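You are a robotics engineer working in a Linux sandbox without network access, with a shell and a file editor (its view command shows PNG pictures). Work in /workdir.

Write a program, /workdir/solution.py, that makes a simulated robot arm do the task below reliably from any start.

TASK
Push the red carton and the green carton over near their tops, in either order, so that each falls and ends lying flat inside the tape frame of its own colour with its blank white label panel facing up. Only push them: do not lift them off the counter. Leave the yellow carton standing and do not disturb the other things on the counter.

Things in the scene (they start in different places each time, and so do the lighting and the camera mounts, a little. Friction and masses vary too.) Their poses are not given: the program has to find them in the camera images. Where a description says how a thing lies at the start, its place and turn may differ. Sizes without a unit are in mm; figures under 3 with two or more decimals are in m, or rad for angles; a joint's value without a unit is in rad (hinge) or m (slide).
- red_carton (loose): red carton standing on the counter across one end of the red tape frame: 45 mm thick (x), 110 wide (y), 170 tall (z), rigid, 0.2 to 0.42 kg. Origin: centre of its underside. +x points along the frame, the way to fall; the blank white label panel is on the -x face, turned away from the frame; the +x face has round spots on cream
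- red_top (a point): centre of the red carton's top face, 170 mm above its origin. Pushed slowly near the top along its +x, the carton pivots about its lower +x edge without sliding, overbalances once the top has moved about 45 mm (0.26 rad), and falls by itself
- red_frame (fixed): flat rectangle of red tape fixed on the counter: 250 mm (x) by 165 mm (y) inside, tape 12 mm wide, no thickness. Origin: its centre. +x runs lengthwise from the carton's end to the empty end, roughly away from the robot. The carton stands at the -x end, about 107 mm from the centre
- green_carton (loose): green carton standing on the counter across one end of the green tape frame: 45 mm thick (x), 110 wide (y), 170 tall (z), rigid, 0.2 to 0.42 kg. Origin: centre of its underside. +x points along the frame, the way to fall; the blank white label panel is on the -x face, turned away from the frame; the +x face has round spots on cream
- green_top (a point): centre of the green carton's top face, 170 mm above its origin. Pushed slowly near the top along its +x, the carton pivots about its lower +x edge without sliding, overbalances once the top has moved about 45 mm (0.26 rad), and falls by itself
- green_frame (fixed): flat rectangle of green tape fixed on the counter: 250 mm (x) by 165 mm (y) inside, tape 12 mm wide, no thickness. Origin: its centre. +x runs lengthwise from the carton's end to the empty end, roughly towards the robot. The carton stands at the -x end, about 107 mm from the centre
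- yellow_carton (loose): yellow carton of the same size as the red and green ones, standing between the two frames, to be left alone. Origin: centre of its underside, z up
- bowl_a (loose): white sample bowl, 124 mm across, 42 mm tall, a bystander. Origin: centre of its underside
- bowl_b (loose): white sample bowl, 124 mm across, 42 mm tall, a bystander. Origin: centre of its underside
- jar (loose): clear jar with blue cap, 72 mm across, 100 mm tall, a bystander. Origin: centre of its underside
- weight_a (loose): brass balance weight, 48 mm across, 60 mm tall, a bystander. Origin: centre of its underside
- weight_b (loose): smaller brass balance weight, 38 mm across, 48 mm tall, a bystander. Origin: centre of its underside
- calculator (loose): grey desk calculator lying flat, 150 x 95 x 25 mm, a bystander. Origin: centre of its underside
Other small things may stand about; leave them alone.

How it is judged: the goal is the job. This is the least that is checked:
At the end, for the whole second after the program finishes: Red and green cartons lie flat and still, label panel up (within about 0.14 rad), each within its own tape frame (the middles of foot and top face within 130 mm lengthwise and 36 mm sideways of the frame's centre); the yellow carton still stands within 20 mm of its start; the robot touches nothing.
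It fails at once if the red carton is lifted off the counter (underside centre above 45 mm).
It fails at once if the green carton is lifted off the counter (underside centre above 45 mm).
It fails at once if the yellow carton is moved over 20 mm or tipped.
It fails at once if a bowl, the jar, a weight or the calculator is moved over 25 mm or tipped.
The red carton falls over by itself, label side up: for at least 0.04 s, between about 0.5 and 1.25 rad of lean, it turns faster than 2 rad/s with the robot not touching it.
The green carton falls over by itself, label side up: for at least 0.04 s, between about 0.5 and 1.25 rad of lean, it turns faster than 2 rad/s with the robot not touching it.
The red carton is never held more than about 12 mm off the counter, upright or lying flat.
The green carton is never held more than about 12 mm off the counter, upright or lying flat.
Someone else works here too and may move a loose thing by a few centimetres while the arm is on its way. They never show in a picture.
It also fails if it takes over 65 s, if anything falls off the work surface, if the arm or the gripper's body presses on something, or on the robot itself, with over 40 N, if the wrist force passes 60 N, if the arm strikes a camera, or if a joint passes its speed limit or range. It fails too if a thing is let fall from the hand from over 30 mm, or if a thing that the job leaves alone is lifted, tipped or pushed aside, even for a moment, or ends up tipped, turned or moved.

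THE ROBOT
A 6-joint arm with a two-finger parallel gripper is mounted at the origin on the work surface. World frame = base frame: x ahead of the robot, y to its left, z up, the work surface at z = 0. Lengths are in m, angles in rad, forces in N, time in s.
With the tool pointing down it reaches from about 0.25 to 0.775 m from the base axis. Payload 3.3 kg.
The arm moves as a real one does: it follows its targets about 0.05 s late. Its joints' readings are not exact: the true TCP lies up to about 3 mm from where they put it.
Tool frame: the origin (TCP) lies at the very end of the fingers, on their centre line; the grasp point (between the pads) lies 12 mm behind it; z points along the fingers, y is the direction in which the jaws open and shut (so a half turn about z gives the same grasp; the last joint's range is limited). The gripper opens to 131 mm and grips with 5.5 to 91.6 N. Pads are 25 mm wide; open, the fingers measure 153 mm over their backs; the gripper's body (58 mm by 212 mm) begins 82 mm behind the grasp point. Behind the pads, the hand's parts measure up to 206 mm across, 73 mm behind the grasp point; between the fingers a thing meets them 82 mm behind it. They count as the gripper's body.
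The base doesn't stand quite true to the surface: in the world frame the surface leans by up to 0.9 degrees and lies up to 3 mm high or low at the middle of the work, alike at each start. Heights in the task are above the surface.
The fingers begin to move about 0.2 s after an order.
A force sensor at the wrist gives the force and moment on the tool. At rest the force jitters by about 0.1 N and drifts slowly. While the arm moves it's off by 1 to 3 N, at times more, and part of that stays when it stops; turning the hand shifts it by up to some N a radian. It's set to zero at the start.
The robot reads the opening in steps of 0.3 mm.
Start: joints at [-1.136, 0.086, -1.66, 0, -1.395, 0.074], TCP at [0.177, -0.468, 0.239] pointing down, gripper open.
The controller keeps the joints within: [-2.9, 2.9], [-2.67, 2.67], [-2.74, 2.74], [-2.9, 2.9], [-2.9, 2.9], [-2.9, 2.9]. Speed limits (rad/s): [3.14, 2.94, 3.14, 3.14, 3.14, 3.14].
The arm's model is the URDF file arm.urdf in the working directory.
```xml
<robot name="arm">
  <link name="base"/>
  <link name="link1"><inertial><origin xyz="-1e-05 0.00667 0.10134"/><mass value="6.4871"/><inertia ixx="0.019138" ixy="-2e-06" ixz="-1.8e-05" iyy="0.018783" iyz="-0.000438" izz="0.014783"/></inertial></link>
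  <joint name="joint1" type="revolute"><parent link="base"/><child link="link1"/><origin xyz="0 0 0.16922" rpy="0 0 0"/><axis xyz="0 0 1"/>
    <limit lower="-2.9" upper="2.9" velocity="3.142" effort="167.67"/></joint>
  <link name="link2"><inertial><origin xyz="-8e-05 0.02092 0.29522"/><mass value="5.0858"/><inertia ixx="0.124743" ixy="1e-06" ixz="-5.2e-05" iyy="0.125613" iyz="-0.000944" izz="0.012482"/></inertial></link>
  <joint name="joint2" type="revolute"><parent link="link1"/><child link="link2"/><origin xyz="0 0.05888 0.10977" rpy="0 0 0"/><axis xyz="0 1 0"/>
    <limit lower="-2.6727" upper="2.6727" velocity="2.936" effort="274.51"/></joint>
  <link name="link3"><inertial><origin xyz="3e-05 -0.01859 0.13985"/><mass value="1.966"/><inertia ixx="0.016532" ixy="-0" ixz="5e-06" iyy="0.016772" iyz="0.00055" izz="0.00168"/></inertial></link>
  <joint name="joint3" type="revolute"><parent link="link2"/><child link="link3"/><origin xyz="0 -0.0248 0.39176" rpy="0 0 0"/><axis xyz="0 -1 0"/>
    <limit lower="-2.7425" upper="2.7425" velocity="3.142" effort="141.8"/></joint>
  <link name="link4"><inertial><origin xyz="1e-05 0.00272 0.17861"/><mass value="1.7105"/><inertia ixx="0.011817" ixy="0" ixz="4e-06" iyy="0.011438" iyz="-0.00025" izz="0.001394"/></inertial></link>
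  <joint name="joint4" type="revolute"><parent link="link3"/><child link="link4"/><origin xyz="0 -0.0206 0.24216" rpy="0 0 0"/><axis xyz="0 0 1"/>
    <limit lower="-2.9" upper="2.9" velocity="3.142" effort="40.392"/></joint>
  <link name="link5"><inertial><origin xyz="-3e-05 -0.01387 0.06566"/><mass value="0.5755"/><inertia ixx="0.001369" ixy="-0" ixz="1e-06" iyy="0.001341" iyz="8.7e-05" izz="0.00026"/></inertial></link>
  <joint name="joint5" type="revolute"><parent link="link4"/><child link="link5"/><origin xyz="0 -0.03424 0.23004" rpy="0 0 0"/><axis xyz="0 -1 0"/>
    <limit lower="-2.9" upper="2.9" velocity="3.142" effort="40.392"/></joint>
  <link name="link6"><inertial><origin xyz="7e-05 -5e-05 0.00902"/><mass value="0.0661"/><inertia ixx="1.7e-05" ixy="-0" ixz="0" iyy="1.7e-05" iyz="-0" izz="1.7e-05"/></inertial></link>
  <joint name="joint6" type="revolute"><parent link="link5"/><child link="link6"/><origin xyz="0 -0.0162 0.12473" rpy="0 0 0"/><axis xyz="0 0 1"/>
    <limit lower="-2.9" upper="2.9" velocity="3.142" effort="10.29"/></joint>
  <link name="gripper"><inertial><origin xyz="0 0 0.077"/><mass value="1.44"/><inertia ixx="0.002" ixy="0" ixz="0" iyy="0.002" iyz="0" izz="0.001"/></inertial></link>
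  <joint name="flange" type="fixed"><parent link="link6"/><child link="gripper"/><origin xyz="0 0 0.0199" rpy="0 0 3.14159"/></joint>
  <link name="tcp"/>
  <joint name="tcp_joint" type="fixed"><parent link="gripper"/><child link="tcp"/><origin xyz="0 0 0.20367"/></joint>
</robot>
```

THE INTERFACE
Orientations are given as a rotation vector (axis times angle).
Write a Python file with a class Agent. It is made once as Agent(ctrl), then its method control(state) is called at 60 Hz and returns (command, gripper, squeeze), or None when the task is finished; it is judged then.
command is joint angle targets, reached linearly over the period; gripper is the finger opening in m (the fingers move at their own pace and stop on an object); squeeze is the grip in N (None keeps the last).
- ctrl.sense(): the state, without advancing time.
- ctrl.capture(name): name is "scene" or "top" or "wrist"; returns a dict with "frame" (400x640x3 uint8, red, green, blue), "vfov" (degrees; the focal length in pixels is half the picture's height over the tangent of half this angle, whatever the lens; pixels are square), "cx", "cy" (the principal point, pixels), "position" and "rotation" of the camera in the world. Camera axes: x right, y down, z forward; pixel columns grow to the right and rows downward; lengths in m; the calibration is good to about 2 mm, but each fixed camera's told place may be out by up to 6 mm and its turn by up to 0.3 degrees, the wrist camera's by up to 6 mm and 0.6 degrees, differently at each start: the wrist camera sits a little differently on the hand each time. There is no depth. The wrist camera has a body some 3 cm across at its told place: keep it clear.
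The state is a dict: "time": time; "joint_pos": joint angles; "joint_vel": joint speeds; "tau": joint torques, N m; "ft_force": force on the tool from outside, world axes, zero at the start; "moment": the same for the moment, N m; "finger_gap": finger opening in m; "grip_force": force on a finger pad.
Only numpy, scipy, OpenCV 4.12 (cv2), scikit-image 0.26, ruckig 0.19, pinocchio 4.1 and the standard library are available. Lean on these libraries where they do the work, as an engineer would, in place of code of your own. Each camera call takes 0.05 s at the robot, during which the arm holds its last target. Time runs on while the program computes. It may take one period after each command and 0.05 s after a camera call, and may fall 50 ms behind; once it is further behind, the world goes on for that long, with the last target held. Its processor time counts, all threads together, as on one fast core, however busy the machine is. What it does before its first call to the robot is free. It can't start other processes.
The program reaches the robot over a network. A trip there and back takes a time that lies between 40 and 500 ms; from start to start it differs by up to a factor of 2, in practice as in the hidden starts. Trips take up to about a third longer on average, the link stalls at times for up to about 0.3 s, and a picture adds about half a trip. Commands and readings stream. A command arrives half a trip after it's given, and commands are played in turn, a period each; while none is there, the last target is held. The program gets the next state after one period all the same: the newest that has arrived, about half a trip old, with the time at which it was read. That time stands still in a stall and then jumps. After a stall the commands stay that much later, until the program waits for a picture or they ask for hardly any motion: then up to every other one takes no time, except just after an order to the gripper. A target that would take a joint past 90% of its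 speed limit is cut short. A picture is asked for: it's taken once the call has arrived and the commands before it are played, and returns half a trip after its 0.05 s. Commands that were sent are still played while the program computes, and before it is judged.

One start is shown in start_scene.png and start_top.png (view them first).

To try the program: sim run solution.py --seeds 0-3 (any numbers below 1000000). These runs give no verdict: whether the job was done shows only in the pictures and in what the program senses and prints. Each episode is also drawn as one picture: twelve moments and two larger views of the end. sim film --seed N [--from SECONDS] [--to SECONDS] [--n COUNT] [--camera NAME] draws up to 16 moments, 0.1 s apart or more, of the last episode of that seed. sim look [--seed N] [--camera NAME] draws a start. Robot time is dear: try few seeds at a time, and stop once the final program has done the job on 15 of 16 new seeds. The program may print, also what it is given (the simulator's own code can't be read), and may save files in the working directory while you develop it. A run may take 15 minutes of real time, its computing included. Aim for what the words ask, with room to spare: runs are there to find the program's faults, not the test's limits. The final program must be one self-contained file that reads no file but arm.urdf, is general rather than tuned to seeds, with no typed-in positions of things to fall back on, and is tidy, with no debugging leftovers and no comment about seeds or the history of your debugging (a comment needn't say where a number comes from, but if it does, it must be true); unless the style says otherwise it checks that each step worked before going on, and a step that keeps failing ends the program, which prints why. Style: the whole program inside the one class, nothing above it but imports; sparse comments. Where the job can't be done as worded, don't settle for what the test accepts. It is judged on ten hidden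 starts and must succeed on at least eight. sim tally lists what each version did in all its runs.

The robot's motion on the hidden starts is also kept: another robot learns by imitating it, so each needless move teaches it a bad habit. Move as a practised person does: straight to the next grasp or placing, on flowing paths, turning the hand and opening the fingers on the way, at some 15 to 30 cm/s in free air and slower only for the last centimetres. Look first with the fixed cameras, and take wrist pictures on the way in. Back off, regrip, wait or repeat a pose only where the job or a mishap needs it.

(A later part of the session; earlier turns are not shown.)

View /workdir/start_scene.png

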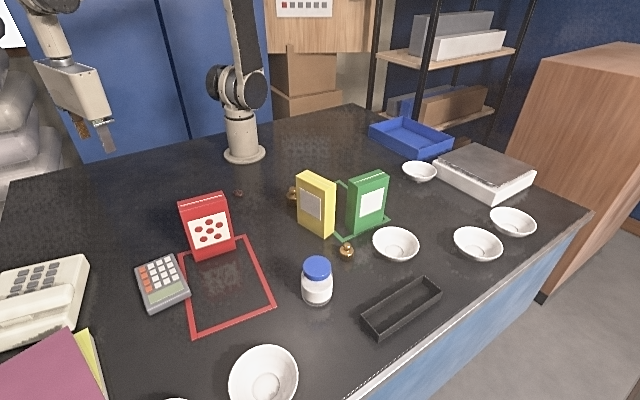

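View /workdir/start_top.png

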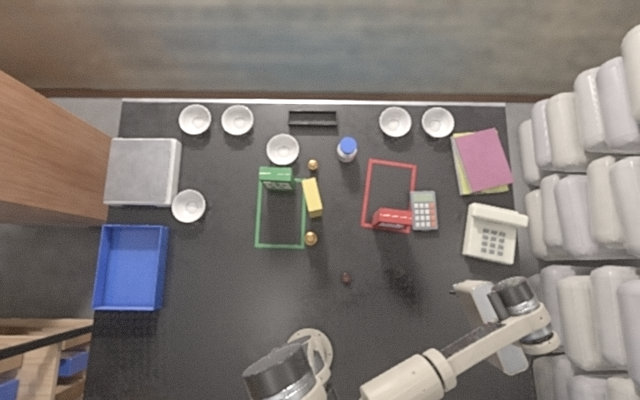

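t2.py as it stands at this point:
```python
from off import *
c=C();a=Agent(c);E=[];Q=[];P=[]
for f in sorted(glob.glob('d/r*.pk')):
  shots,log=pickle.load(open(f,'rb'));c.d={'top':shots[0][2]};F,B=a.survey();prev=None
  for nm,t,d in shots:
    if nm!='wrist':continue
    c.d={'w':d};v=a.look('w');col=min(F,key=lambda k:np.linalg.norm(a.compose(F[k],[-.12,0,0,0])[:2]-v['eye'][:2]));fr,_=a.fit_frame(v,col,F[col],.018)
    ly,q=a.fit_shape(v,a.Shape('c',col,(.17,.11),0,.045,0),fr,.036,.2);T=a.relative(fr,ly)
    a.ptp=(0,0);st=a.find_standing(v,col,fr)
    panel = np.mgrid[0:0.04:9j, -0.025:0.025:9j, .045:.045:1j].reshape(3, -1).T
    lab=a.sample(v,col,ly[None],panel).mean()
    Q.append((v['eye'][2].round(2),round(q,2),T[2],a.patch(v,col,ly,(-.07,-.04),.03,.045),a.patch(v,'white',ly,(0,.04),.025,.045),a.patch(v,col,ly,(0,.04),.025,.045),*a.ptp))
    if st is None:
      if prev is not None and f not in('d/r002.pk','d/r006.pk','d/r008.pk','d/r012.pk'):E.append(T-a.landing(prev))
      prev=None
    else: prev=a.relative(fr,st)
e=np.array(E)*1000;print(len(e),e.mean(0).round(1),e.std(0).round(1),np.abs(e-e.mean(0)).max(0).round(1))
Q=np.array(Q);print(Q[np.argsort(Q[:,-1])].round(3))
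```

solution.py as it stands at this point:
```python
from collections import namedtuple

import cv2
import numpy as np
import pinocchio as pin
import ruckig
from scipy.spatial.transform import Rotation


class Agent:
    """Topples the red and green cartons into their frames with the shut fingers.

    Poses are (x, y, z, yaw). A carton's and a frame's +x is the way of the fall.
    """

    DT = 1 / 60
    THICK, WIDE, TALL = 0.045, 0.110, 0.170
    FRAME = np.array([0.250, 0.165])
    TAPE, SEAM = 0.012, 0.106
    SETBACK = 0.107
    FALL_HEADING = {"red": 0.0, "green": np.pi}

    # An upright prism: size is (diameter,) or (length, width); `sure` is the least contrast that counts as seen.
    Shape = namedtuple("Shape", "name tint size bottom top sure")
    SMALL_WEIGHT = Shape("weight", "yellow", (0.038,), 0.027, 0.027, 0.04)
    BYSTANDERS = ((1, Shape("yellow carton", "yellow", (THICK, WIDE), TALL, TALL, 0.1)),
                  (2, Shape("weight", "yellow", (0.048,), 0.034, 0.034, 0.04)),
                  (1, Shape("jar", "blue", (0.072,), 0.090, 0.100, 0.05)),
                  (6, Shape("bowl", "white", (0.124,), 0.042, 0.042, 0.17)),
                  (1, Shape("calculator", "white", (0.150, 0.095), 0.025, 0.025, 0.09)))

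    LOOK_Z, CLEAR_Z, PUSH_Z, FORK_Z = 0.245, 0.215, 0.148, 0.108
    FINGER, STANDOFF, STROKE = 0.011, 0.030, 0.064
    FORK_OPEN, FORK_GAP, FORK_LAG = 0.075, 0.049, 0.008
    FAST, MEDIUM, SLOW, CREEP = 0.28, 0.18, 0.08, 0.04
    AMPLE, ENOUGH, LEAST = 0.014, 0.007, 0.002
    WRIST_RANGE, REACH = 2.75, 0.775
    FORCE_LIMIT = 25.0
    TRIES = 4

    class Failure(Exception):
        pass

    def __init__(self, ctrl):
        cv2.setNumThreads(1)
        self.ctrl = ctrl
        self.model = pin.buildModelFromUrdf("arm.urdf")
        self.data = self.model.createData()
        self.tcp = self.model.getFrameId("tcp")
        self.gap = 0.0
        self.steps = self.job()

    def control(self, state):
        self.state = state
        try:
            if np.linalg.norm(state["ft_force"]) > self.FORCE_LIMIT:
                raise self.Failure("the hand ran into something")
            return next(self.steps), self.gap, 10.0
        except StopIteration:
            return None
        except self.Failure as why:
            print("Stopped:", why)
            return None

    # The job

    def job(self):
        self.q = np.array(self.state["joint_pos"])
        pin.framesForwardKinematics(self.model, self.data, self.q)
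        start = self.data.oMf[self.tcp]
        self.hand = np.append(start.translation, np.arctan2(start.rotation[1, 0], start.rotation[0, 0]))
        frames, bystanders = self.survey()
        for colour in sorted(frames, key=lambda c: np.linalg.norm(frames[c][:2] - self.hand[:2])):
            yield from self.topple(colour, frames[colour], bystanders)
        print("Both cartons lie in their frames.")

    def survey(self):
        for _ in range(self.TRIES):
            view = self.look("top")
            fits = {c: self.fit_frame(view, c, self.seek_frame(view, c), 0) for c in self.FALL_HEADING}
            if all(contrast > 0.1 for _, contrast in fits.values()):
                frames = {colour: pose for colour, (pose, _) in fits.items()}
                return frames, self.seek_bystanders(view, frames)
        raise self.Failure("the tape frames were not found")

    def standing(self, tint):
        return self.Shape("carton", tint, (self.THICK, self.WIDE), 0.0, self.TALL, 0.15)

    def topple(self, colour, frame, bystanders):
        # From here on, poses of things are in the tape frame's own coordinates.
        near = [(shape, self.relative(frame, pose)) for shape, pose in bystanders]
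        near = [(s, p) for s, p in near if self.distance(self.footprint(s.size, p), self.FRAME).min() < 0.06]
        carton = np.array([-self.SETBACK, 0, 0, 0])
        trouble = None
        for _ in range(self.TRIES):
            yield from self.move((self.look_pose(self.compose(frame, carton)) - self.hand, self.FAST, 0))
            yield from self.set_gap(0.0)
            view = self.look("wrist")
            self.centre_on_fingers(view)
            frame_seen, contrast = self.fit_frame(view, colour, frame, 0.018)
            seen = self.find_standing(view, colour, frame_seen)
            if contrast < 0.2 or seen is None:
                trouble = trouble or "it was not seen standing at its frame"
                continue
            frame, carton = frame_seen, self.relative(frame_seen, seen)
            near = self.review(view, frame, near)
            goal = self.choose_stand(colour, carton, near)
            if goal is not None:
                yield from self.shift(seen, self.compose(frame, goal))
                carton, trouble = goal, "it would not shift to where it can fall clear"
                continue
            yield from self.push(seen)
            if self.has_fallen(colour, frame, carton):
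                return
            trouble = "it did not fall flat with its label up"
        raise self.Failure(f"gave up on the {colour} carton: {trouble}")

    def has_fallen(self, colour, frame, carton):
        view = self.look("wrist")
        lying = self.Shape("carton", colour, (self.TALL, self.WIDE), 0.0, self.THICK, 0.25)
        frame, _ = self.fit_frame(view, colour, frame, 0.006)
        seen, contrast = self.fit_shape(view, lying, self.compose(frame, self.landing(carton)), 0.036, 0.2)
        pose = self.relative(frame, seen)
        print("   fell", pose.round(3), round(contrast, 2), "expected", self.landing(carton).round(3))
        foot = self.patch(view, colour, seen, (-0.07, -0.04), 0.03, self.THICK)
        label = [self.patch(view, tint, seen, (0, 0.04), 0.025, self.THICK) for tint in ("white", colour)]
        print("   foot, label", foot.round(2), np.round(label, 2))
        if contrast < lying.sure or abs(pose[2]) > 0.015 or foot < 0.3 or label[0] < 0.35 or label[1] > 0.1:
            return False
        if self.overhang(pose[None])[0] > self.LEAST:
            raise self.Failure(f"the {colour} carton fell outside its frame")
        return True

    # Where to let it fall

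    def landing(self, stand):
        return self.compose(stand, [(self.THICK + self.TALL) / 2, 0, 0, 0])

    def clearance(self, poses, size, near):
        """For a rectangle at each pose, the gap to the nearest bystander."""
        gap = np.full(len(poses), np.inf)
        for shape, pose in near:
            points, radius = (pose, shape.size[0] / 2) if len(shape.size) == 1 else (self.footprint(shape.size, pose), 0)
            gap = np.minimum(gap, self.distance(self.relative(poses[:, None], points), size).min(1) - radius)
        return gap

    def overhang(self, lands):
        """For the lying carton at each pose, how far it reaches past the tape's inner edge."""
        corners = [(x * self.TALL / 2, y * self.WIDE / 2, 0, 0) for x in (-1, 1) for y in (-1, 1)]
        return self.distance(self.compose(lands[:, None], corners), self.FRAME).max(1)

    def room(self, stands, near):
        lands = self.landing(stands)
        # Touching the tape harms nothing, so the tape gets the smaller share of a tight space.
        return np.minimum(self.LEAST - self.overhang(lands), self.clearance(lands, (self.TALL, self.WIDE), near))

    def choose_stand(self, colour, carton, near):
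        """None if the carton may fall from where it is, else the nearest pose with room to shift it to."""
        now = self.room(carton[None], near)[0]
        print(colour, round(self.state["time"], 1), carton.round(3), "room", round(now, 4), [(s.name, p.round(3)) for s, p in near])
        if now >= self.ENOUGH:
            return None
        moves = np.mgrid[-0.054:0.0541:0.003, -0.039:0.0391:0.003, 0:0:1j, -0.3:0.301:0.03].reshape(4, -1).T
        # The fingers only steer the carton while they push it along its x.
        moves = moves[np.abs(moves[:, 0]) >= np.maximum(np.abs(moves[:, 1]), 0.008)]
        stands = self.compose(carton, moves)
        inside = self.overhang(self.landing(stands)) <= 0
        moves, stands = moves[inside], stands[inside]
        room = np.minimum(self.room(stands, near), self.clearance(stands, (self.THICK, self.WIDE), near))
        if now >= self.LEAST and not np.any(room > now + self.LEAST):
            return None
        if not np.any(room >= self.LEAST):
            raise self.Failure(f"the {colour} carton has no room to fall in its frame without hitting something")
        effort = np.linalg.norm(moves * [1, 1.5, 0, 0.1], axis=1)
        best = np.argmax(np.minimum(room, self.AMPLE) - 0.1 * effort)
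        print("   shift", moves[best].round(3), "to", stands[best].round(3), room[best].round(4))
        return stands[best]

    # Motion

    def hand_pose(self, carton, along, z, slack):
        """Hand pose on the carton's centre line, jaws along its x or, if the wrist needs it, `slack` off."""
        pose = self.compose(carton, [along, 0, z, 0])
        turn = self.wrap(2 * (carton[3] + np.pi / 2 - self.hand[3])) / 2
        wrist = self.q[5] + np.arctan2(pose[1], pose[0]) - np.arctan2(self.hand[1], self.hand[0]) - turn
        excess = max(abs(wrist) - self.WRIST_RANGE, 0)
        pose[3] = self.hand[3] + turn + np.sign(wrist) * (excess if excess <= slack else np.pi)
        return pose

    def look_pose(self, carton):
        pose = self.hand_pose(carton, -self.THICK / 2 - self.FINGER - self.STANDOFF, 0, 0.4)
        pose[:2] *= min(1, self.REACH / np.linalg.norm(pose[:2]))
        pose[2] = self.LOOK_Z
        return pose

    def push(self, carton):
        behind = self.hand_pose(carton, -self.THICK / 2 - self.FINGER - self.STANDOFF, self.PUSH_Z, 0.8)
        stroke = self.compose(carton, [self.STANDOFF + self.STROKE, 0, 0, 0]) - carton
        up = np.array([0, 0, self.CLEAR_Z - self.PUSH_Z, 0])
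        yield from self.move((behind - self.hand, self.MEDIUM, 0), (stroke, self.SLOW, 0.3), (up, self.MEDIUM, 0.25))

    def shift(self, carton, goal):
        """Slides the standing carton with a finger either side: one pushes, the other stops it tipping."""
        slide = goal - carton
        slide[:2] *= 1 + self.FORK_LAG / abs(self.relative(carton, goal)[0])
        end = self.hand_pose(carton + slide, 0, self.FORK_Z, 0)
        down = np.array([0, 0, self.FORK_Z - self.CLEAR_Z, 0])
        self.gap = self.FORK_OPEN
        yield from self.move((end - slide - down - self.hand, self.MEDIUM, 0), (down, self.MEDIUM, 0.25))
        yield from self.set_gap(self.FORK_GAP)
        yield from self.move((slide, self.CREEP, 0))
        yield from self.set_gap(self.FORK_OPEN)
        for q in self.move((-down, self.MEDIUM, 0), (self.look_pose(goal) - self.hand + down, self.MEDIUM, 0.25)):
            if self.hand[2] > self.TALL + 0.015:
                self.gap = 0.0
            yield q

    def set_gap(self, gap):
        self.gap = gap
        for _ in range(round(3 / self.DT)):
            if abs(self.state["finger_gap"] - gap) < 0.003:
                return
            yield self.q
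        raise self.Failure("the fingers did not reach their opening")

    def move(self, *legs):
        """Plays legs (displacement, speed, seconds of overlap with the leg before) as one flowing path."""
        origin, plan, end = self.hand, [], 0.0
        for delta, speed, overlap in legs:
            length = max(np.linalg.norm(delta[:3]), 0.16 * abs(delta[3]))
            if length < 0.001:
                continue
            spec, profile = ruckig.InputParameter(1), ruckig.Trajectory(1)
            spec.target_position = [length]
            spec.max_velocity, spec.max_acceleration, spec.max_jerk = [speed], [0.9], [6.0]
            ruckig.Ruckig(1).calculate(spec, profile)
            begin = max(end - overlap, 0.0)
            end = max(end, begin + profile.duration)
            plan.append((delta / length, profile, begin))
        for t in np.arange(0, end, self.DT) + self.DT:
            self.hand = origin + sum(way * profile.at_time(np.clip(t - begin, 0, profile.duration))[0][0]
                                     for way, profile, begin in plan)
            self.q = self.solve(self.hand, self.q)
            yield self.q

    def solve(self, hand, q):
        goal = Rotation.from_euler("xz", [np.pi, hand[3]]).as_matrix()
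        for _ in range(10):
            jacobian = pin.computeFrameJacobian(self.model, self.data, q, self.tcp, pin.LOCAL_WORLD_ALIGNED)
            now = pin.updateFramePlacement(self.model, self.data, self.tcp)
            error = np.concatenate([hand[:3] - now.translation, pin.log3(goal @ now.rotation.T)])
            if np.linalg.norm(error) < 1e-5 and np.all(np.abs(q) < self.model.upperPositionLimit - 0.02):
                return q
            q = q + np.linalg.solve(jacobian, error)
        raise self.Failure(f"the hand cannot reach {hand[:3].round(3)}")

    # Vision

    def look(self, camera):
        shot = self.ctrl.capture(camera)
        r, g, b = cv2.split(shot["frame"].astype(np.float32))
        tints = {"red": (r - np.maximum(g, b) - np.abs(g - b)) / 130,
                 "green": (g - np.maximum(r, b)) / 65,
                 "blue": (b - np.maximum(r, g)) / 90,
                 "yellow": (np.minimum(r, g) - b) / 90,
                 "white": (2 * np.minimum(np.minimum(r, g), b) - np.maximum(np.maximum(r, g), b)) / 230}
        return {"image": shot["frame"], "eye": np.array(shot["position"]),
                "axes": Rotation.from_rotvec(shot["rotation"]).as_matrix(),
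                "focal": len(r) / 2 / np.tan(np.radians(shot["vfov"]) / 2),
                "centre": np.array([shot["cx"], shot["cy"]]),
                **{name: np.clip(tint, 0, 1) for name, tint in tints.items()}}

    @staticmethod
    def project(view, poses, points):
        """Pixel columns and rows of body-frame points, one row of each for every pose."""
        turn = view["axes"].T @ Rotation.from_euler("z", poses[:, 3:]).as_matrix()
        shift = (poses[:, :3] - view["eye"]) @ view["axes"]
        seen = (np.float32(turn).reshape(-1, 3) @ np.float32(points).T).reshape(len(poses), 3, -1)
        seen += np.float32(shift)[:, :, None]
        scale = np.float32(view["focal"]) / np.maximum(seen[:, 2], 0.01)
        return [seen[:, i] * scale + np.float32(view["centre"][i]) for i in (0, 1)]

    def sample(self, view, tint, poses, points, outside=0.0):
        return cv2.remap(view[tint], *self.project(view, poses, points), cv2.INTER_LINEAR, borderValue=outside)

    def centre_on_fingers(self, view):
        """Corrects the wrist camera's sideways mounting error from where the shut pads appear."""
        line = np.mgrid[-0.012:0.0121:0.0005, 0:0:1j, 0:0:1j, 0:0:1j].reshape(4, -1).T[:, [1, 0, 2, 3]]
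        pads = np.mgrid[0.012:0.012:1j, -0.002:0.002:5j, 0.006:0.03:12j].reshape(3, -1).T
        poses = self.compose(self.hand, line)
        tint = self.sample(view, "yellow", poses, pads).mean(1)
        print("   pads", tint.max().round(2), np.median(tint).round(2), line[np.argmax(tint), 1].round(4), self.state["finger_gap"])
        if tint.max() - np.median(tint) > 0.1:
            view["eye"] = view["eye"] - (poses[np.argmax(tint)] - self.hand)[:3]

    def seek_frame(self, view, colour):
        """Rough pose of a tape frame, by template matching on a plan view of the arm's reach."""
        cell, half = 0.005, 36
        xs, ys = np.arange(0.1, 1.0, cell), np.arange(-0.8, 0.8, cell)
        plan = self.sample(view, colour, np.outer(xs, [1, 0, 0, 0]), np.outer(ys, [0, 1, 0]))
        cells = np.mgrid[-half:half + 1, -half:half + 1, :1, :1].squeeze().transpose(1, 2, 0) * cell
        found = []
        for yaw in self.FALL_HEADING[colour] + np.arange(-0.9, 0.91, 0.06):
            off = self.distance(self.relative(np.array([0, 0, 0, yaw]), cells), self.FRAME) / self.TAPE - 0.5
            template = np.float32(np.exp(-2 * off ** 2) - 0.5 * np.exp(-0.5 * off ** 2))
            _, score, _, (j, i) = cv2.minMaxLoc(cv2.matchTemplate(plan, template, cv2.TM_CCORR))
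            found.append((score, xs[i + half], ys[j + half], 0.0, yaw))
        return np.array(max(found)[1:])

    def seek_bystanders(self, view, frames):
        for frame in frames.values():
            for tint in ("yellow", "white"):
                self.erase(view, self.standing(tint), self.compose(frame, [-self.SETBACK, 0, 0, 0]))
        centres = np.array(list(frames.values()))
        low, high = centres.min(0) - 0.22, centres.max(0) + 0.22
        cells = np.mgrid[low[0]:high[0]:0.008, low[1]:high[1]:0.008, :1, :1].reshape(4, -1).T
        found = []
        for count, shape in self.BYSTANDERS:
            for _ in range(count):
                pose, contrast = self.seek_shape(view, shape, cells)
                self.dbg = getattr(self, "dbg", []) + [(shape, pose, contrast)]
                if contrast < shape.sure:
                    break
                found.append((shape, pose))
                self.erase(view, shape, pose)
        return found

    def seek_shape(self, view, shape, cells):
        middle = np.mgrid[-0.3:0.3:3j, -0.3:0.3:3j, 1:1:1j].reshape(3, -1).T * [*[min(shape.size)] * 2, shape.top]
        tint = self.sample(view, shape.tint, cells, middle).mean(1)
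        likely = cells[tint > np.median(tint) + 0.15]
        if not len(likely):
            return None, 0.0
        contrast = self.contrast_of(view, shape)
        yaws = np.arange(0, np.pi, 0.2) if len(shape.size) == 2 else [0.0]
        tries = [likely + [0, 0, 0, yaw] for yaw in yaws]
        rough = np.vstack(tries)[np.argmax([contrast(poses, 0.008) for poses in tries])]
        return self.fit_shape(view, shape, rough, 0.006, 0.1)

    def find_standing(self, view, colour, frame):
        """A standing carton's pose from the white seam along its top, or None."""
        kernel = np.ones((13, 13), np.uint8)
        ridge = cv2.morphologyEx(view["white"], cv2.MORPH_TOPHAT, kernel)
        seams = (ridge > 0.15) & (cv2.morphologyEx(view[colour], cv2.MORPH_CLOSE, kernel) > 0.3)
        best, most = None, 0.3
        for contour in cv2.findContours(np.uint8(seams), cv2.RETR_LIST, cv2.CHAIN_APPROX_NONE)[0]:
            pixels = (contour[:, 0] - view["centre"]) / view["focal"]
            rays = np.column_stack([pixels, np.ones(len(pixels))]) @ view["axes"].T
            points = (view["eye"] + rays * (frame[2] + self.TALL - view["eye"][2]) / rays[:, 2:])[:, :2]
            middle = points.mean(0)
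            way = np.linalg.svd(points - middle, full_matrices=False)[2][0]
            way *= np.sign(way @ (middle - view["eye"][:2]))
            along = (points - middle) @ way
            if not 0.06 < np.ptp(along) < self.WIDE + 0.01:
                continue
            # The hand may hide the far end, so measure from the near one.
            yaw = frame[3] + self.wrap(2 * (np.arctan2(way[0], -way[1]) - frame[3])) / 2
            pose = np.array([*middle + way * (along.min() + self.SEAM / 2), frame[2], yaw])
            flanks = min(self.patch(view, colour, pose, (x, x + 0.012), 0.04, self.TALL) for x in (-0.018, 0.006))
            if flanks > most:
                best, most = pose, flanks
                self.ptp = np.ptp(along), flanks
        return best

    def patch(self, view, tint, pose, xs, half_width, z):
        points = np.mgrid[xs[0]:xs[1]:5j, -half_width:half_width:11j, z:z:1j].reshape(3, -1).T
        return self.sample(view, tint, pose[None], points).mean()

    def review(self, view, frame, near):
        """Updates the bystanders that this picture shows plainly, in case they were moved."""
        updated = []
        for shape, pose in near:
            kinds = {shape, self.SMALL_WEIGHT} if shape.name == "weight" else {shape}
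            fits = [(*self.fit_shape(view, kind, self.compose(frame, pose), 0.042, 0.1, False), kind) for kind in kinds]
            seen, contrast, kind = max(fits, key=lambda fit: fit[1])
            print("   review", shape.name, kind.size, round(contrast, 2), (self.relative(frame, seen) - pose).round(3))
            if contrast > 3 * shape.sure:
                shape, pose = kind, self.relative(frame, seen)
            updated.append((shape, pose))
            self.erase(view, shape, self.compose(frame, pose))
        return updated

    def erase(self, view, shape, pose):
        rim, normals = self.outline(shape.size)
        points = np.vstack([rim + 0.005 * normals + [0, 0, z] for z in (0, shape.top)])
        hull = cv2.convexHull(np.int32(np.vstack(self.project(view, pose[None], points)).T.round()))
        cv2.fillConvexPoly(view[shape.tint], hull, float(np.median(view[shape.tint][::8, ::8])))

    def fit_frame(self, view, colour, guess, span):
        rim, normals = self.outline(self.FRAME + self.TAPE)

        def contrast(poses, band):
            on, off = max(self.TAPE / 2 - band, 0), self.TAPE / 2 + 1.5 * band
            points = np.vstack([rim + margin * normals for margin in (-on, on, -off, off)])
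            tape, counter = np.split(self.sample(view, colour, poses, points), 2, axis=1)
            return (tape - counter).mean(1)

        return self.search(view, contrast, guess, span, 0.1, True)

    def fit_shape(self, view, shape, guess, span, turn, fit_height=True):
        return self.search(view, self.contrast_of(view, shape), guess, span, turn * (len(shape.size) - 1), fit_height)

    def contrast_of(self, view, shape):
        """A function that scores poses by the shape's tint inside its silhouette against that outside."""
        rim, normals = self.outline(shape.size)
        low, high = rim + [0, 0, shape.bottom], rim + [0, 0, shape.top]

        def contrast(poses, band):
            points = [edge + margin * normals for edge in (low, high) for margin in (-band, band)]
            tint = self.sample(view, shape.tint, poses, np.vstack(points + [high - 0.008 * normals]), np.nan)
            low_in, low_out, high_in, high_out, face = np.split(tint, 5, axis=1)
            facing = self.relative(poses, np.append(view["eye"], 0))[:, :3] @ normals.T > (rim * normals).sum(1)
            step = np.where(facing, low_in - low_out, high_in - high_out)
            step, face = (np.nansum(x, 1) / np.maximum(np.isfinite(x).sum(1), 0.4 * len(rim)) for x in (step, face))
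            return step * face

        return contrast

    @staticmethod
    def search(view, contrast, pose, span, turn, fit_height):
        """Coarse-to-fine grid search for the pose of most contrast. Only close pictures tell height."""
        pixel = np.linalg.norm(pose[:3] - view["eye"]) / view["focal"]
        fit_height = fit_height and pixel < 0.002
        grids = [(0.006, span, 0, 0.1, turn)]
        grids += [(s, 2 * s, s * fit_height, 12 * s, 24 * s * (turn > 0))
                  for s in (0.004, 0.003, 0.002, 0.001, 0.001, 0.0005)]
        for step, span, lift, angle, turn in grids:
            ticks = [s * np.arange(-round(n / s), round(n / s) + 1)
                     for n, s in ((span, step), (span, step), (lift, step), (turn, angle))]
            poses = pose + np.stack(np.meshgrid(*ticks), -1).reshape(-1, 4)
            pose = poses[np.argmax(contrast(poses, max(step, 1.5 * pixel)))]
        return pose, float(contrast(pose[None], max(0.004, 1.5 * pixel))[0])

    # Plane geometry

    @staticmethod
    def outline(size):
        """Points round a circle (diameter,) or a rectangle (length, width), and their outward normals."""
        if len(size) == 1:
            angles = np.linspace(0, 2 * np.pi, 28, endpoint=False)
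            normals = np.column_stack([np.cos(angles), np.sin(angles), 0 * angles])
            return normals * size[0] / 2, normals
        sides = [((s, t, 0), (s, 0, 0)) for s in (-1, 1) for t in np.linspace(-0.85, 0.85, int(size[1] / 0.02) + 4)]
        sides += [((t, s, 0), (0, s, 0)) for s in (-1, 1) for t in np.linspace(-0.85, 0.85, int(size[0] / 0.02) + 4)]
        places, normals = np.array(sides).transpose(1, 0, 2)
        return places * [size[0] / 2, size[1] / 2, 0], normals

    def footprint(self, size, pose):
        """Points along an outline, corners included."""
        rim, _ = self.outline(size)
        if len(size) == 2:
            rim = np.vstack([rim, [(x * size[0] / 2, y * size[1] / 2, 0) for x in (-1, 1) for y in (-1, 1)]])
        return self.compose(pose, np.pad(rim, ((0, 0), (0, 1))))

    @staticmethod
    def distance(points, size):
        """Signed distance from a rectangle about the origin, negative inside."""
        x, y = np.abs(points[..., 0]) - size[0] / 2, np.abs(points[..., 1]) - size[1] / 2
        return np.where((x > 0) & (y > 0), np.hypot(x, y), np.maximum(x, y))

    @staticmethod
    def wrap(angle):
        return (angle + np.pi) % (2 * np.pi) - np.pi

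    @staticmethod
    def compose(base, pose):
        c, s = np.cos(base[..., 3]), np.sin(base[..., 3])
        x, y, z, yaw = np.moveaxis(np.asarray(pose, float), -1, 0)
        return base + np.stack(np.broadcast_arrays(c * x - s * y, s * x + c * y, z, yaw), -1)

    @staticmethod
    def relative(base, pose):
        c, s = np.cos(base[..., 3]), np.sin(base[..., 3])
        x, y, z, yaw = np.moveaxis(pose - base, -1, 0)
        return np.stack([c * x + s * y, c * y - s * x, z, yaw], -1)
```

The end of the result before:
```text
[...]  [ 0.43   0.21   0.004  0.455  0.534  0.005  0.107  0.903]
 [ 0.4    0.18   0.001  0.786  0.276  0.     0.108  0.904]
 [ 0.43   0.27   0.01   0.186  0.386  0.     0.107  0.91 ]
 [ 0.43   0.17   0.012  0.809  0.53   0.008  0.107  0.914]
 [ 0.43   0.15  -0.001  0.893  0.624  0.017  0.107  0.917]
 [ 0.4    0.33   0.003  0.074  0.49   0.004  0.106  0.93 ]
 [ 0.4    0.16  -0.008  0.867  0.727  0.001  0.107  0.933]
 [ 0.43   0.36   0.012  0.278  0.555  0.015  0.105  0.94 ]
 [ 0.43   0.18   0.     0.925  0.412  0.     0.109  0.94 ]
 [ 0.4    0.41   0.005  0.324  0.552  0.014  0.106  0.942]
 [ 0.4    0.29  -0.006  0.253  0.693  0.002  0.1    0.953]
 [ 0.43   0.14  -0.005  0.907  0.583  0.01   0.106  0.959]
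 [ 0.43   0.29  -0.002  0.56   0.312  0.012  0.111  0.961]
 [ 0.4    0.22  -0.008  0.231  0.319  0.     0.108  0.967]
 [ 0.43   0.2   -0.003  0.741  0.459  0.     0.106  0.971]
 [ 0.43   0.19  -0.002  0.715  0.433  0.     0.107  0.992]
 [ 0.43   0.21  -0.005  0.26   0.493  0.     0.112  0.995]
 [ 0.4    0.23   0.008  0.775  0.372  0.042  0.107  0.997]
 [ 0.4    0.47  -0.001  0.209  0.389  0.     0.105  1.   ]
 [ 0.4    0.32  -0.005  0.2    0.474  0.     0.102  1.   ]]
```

```bash
cd /workdir; python3 - <<'E'
s=open('solution.py').read()
def R(a,b):
    global s
    assert a in s,a
    s=s.replace(a,b)
R("best, most = None, 0.3","best, most = None, 0.5")
R("foot < 0.3 or label[0] < 0.35","foot < 0.55 or label[0] < 0.6");R("0.0, self.THICK, 0.25)","0.0, self.THICK, 0.3)")
R('''            # The hand may hide the far end, so measure from the near one.
''','''            # If the hand hides the far end, measure from the near one.
''')
R("(along.min() + self.SEAM / 2)","(along.min() + max(self.SEAM, np.ptp(along)) / 2)")
open('solution.py','w').write(s)
t=open('t2.py').read()
t=t.replace("    if st is None:","""    if st is not None and (a.ptp[1]<.66 or a.ptp[0]>.11):
      im=v['image'].copy();box(im,v,st,np.array([.045,.11,.17]),1);box(im,v,fr,np.array([.25,.165,0]),1);P.append(im);print(f,col,a.ptp,a.relative(fr,st))
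    if q>.42 and Q[-1][3]>.7: st=None
    if st is None:""").replace("print(Q[np.argsort(Q[:,-1])].round(3))","P+=[P[0]*0]*(-len(P)%3);cv2.imwrite('T.png',np.vstack([np.hstack(P[i:i+3]) for i in range(0,len(P),3)])[...,::-1])")
open('t2.py','w').write(t)
E
python3 t2.py
```

View /workdir/T.png

```text
d/r33334.pk green (np.float64(0.10940733483885007), np.float32(0.60153216)) [-0.1195383  -0.00185989  0.          0.10892545]
d/r48236.pk red (np.float64(0.11176846513283359), np.float32(0.99465644)) [-0.15951827 -0.02679761  0.         -0.02216857]
d/r71432.pk green (np.float64(0.11098462275822793), np.float32(0.9498626)) [-0.10623319  0.00515852  0.         -0.17420379]
d/r71432.pk green (np.float64(0.1036746482054074), np.float32(0.5275339)) [-0.05721823  0.01658069  0.          0.76747983]
d/r91873.pk green (np.float64(0.11312510913616608), np.float32(0.5203592)) [-0.12595704 -0.0046114   0.          0.16384645]
34 [ 2.5 -0.4 -2.9 -8.8] [ 4.8  5.   0.9 44. ] [ 15.9  16.1   2.1 141. ]
```

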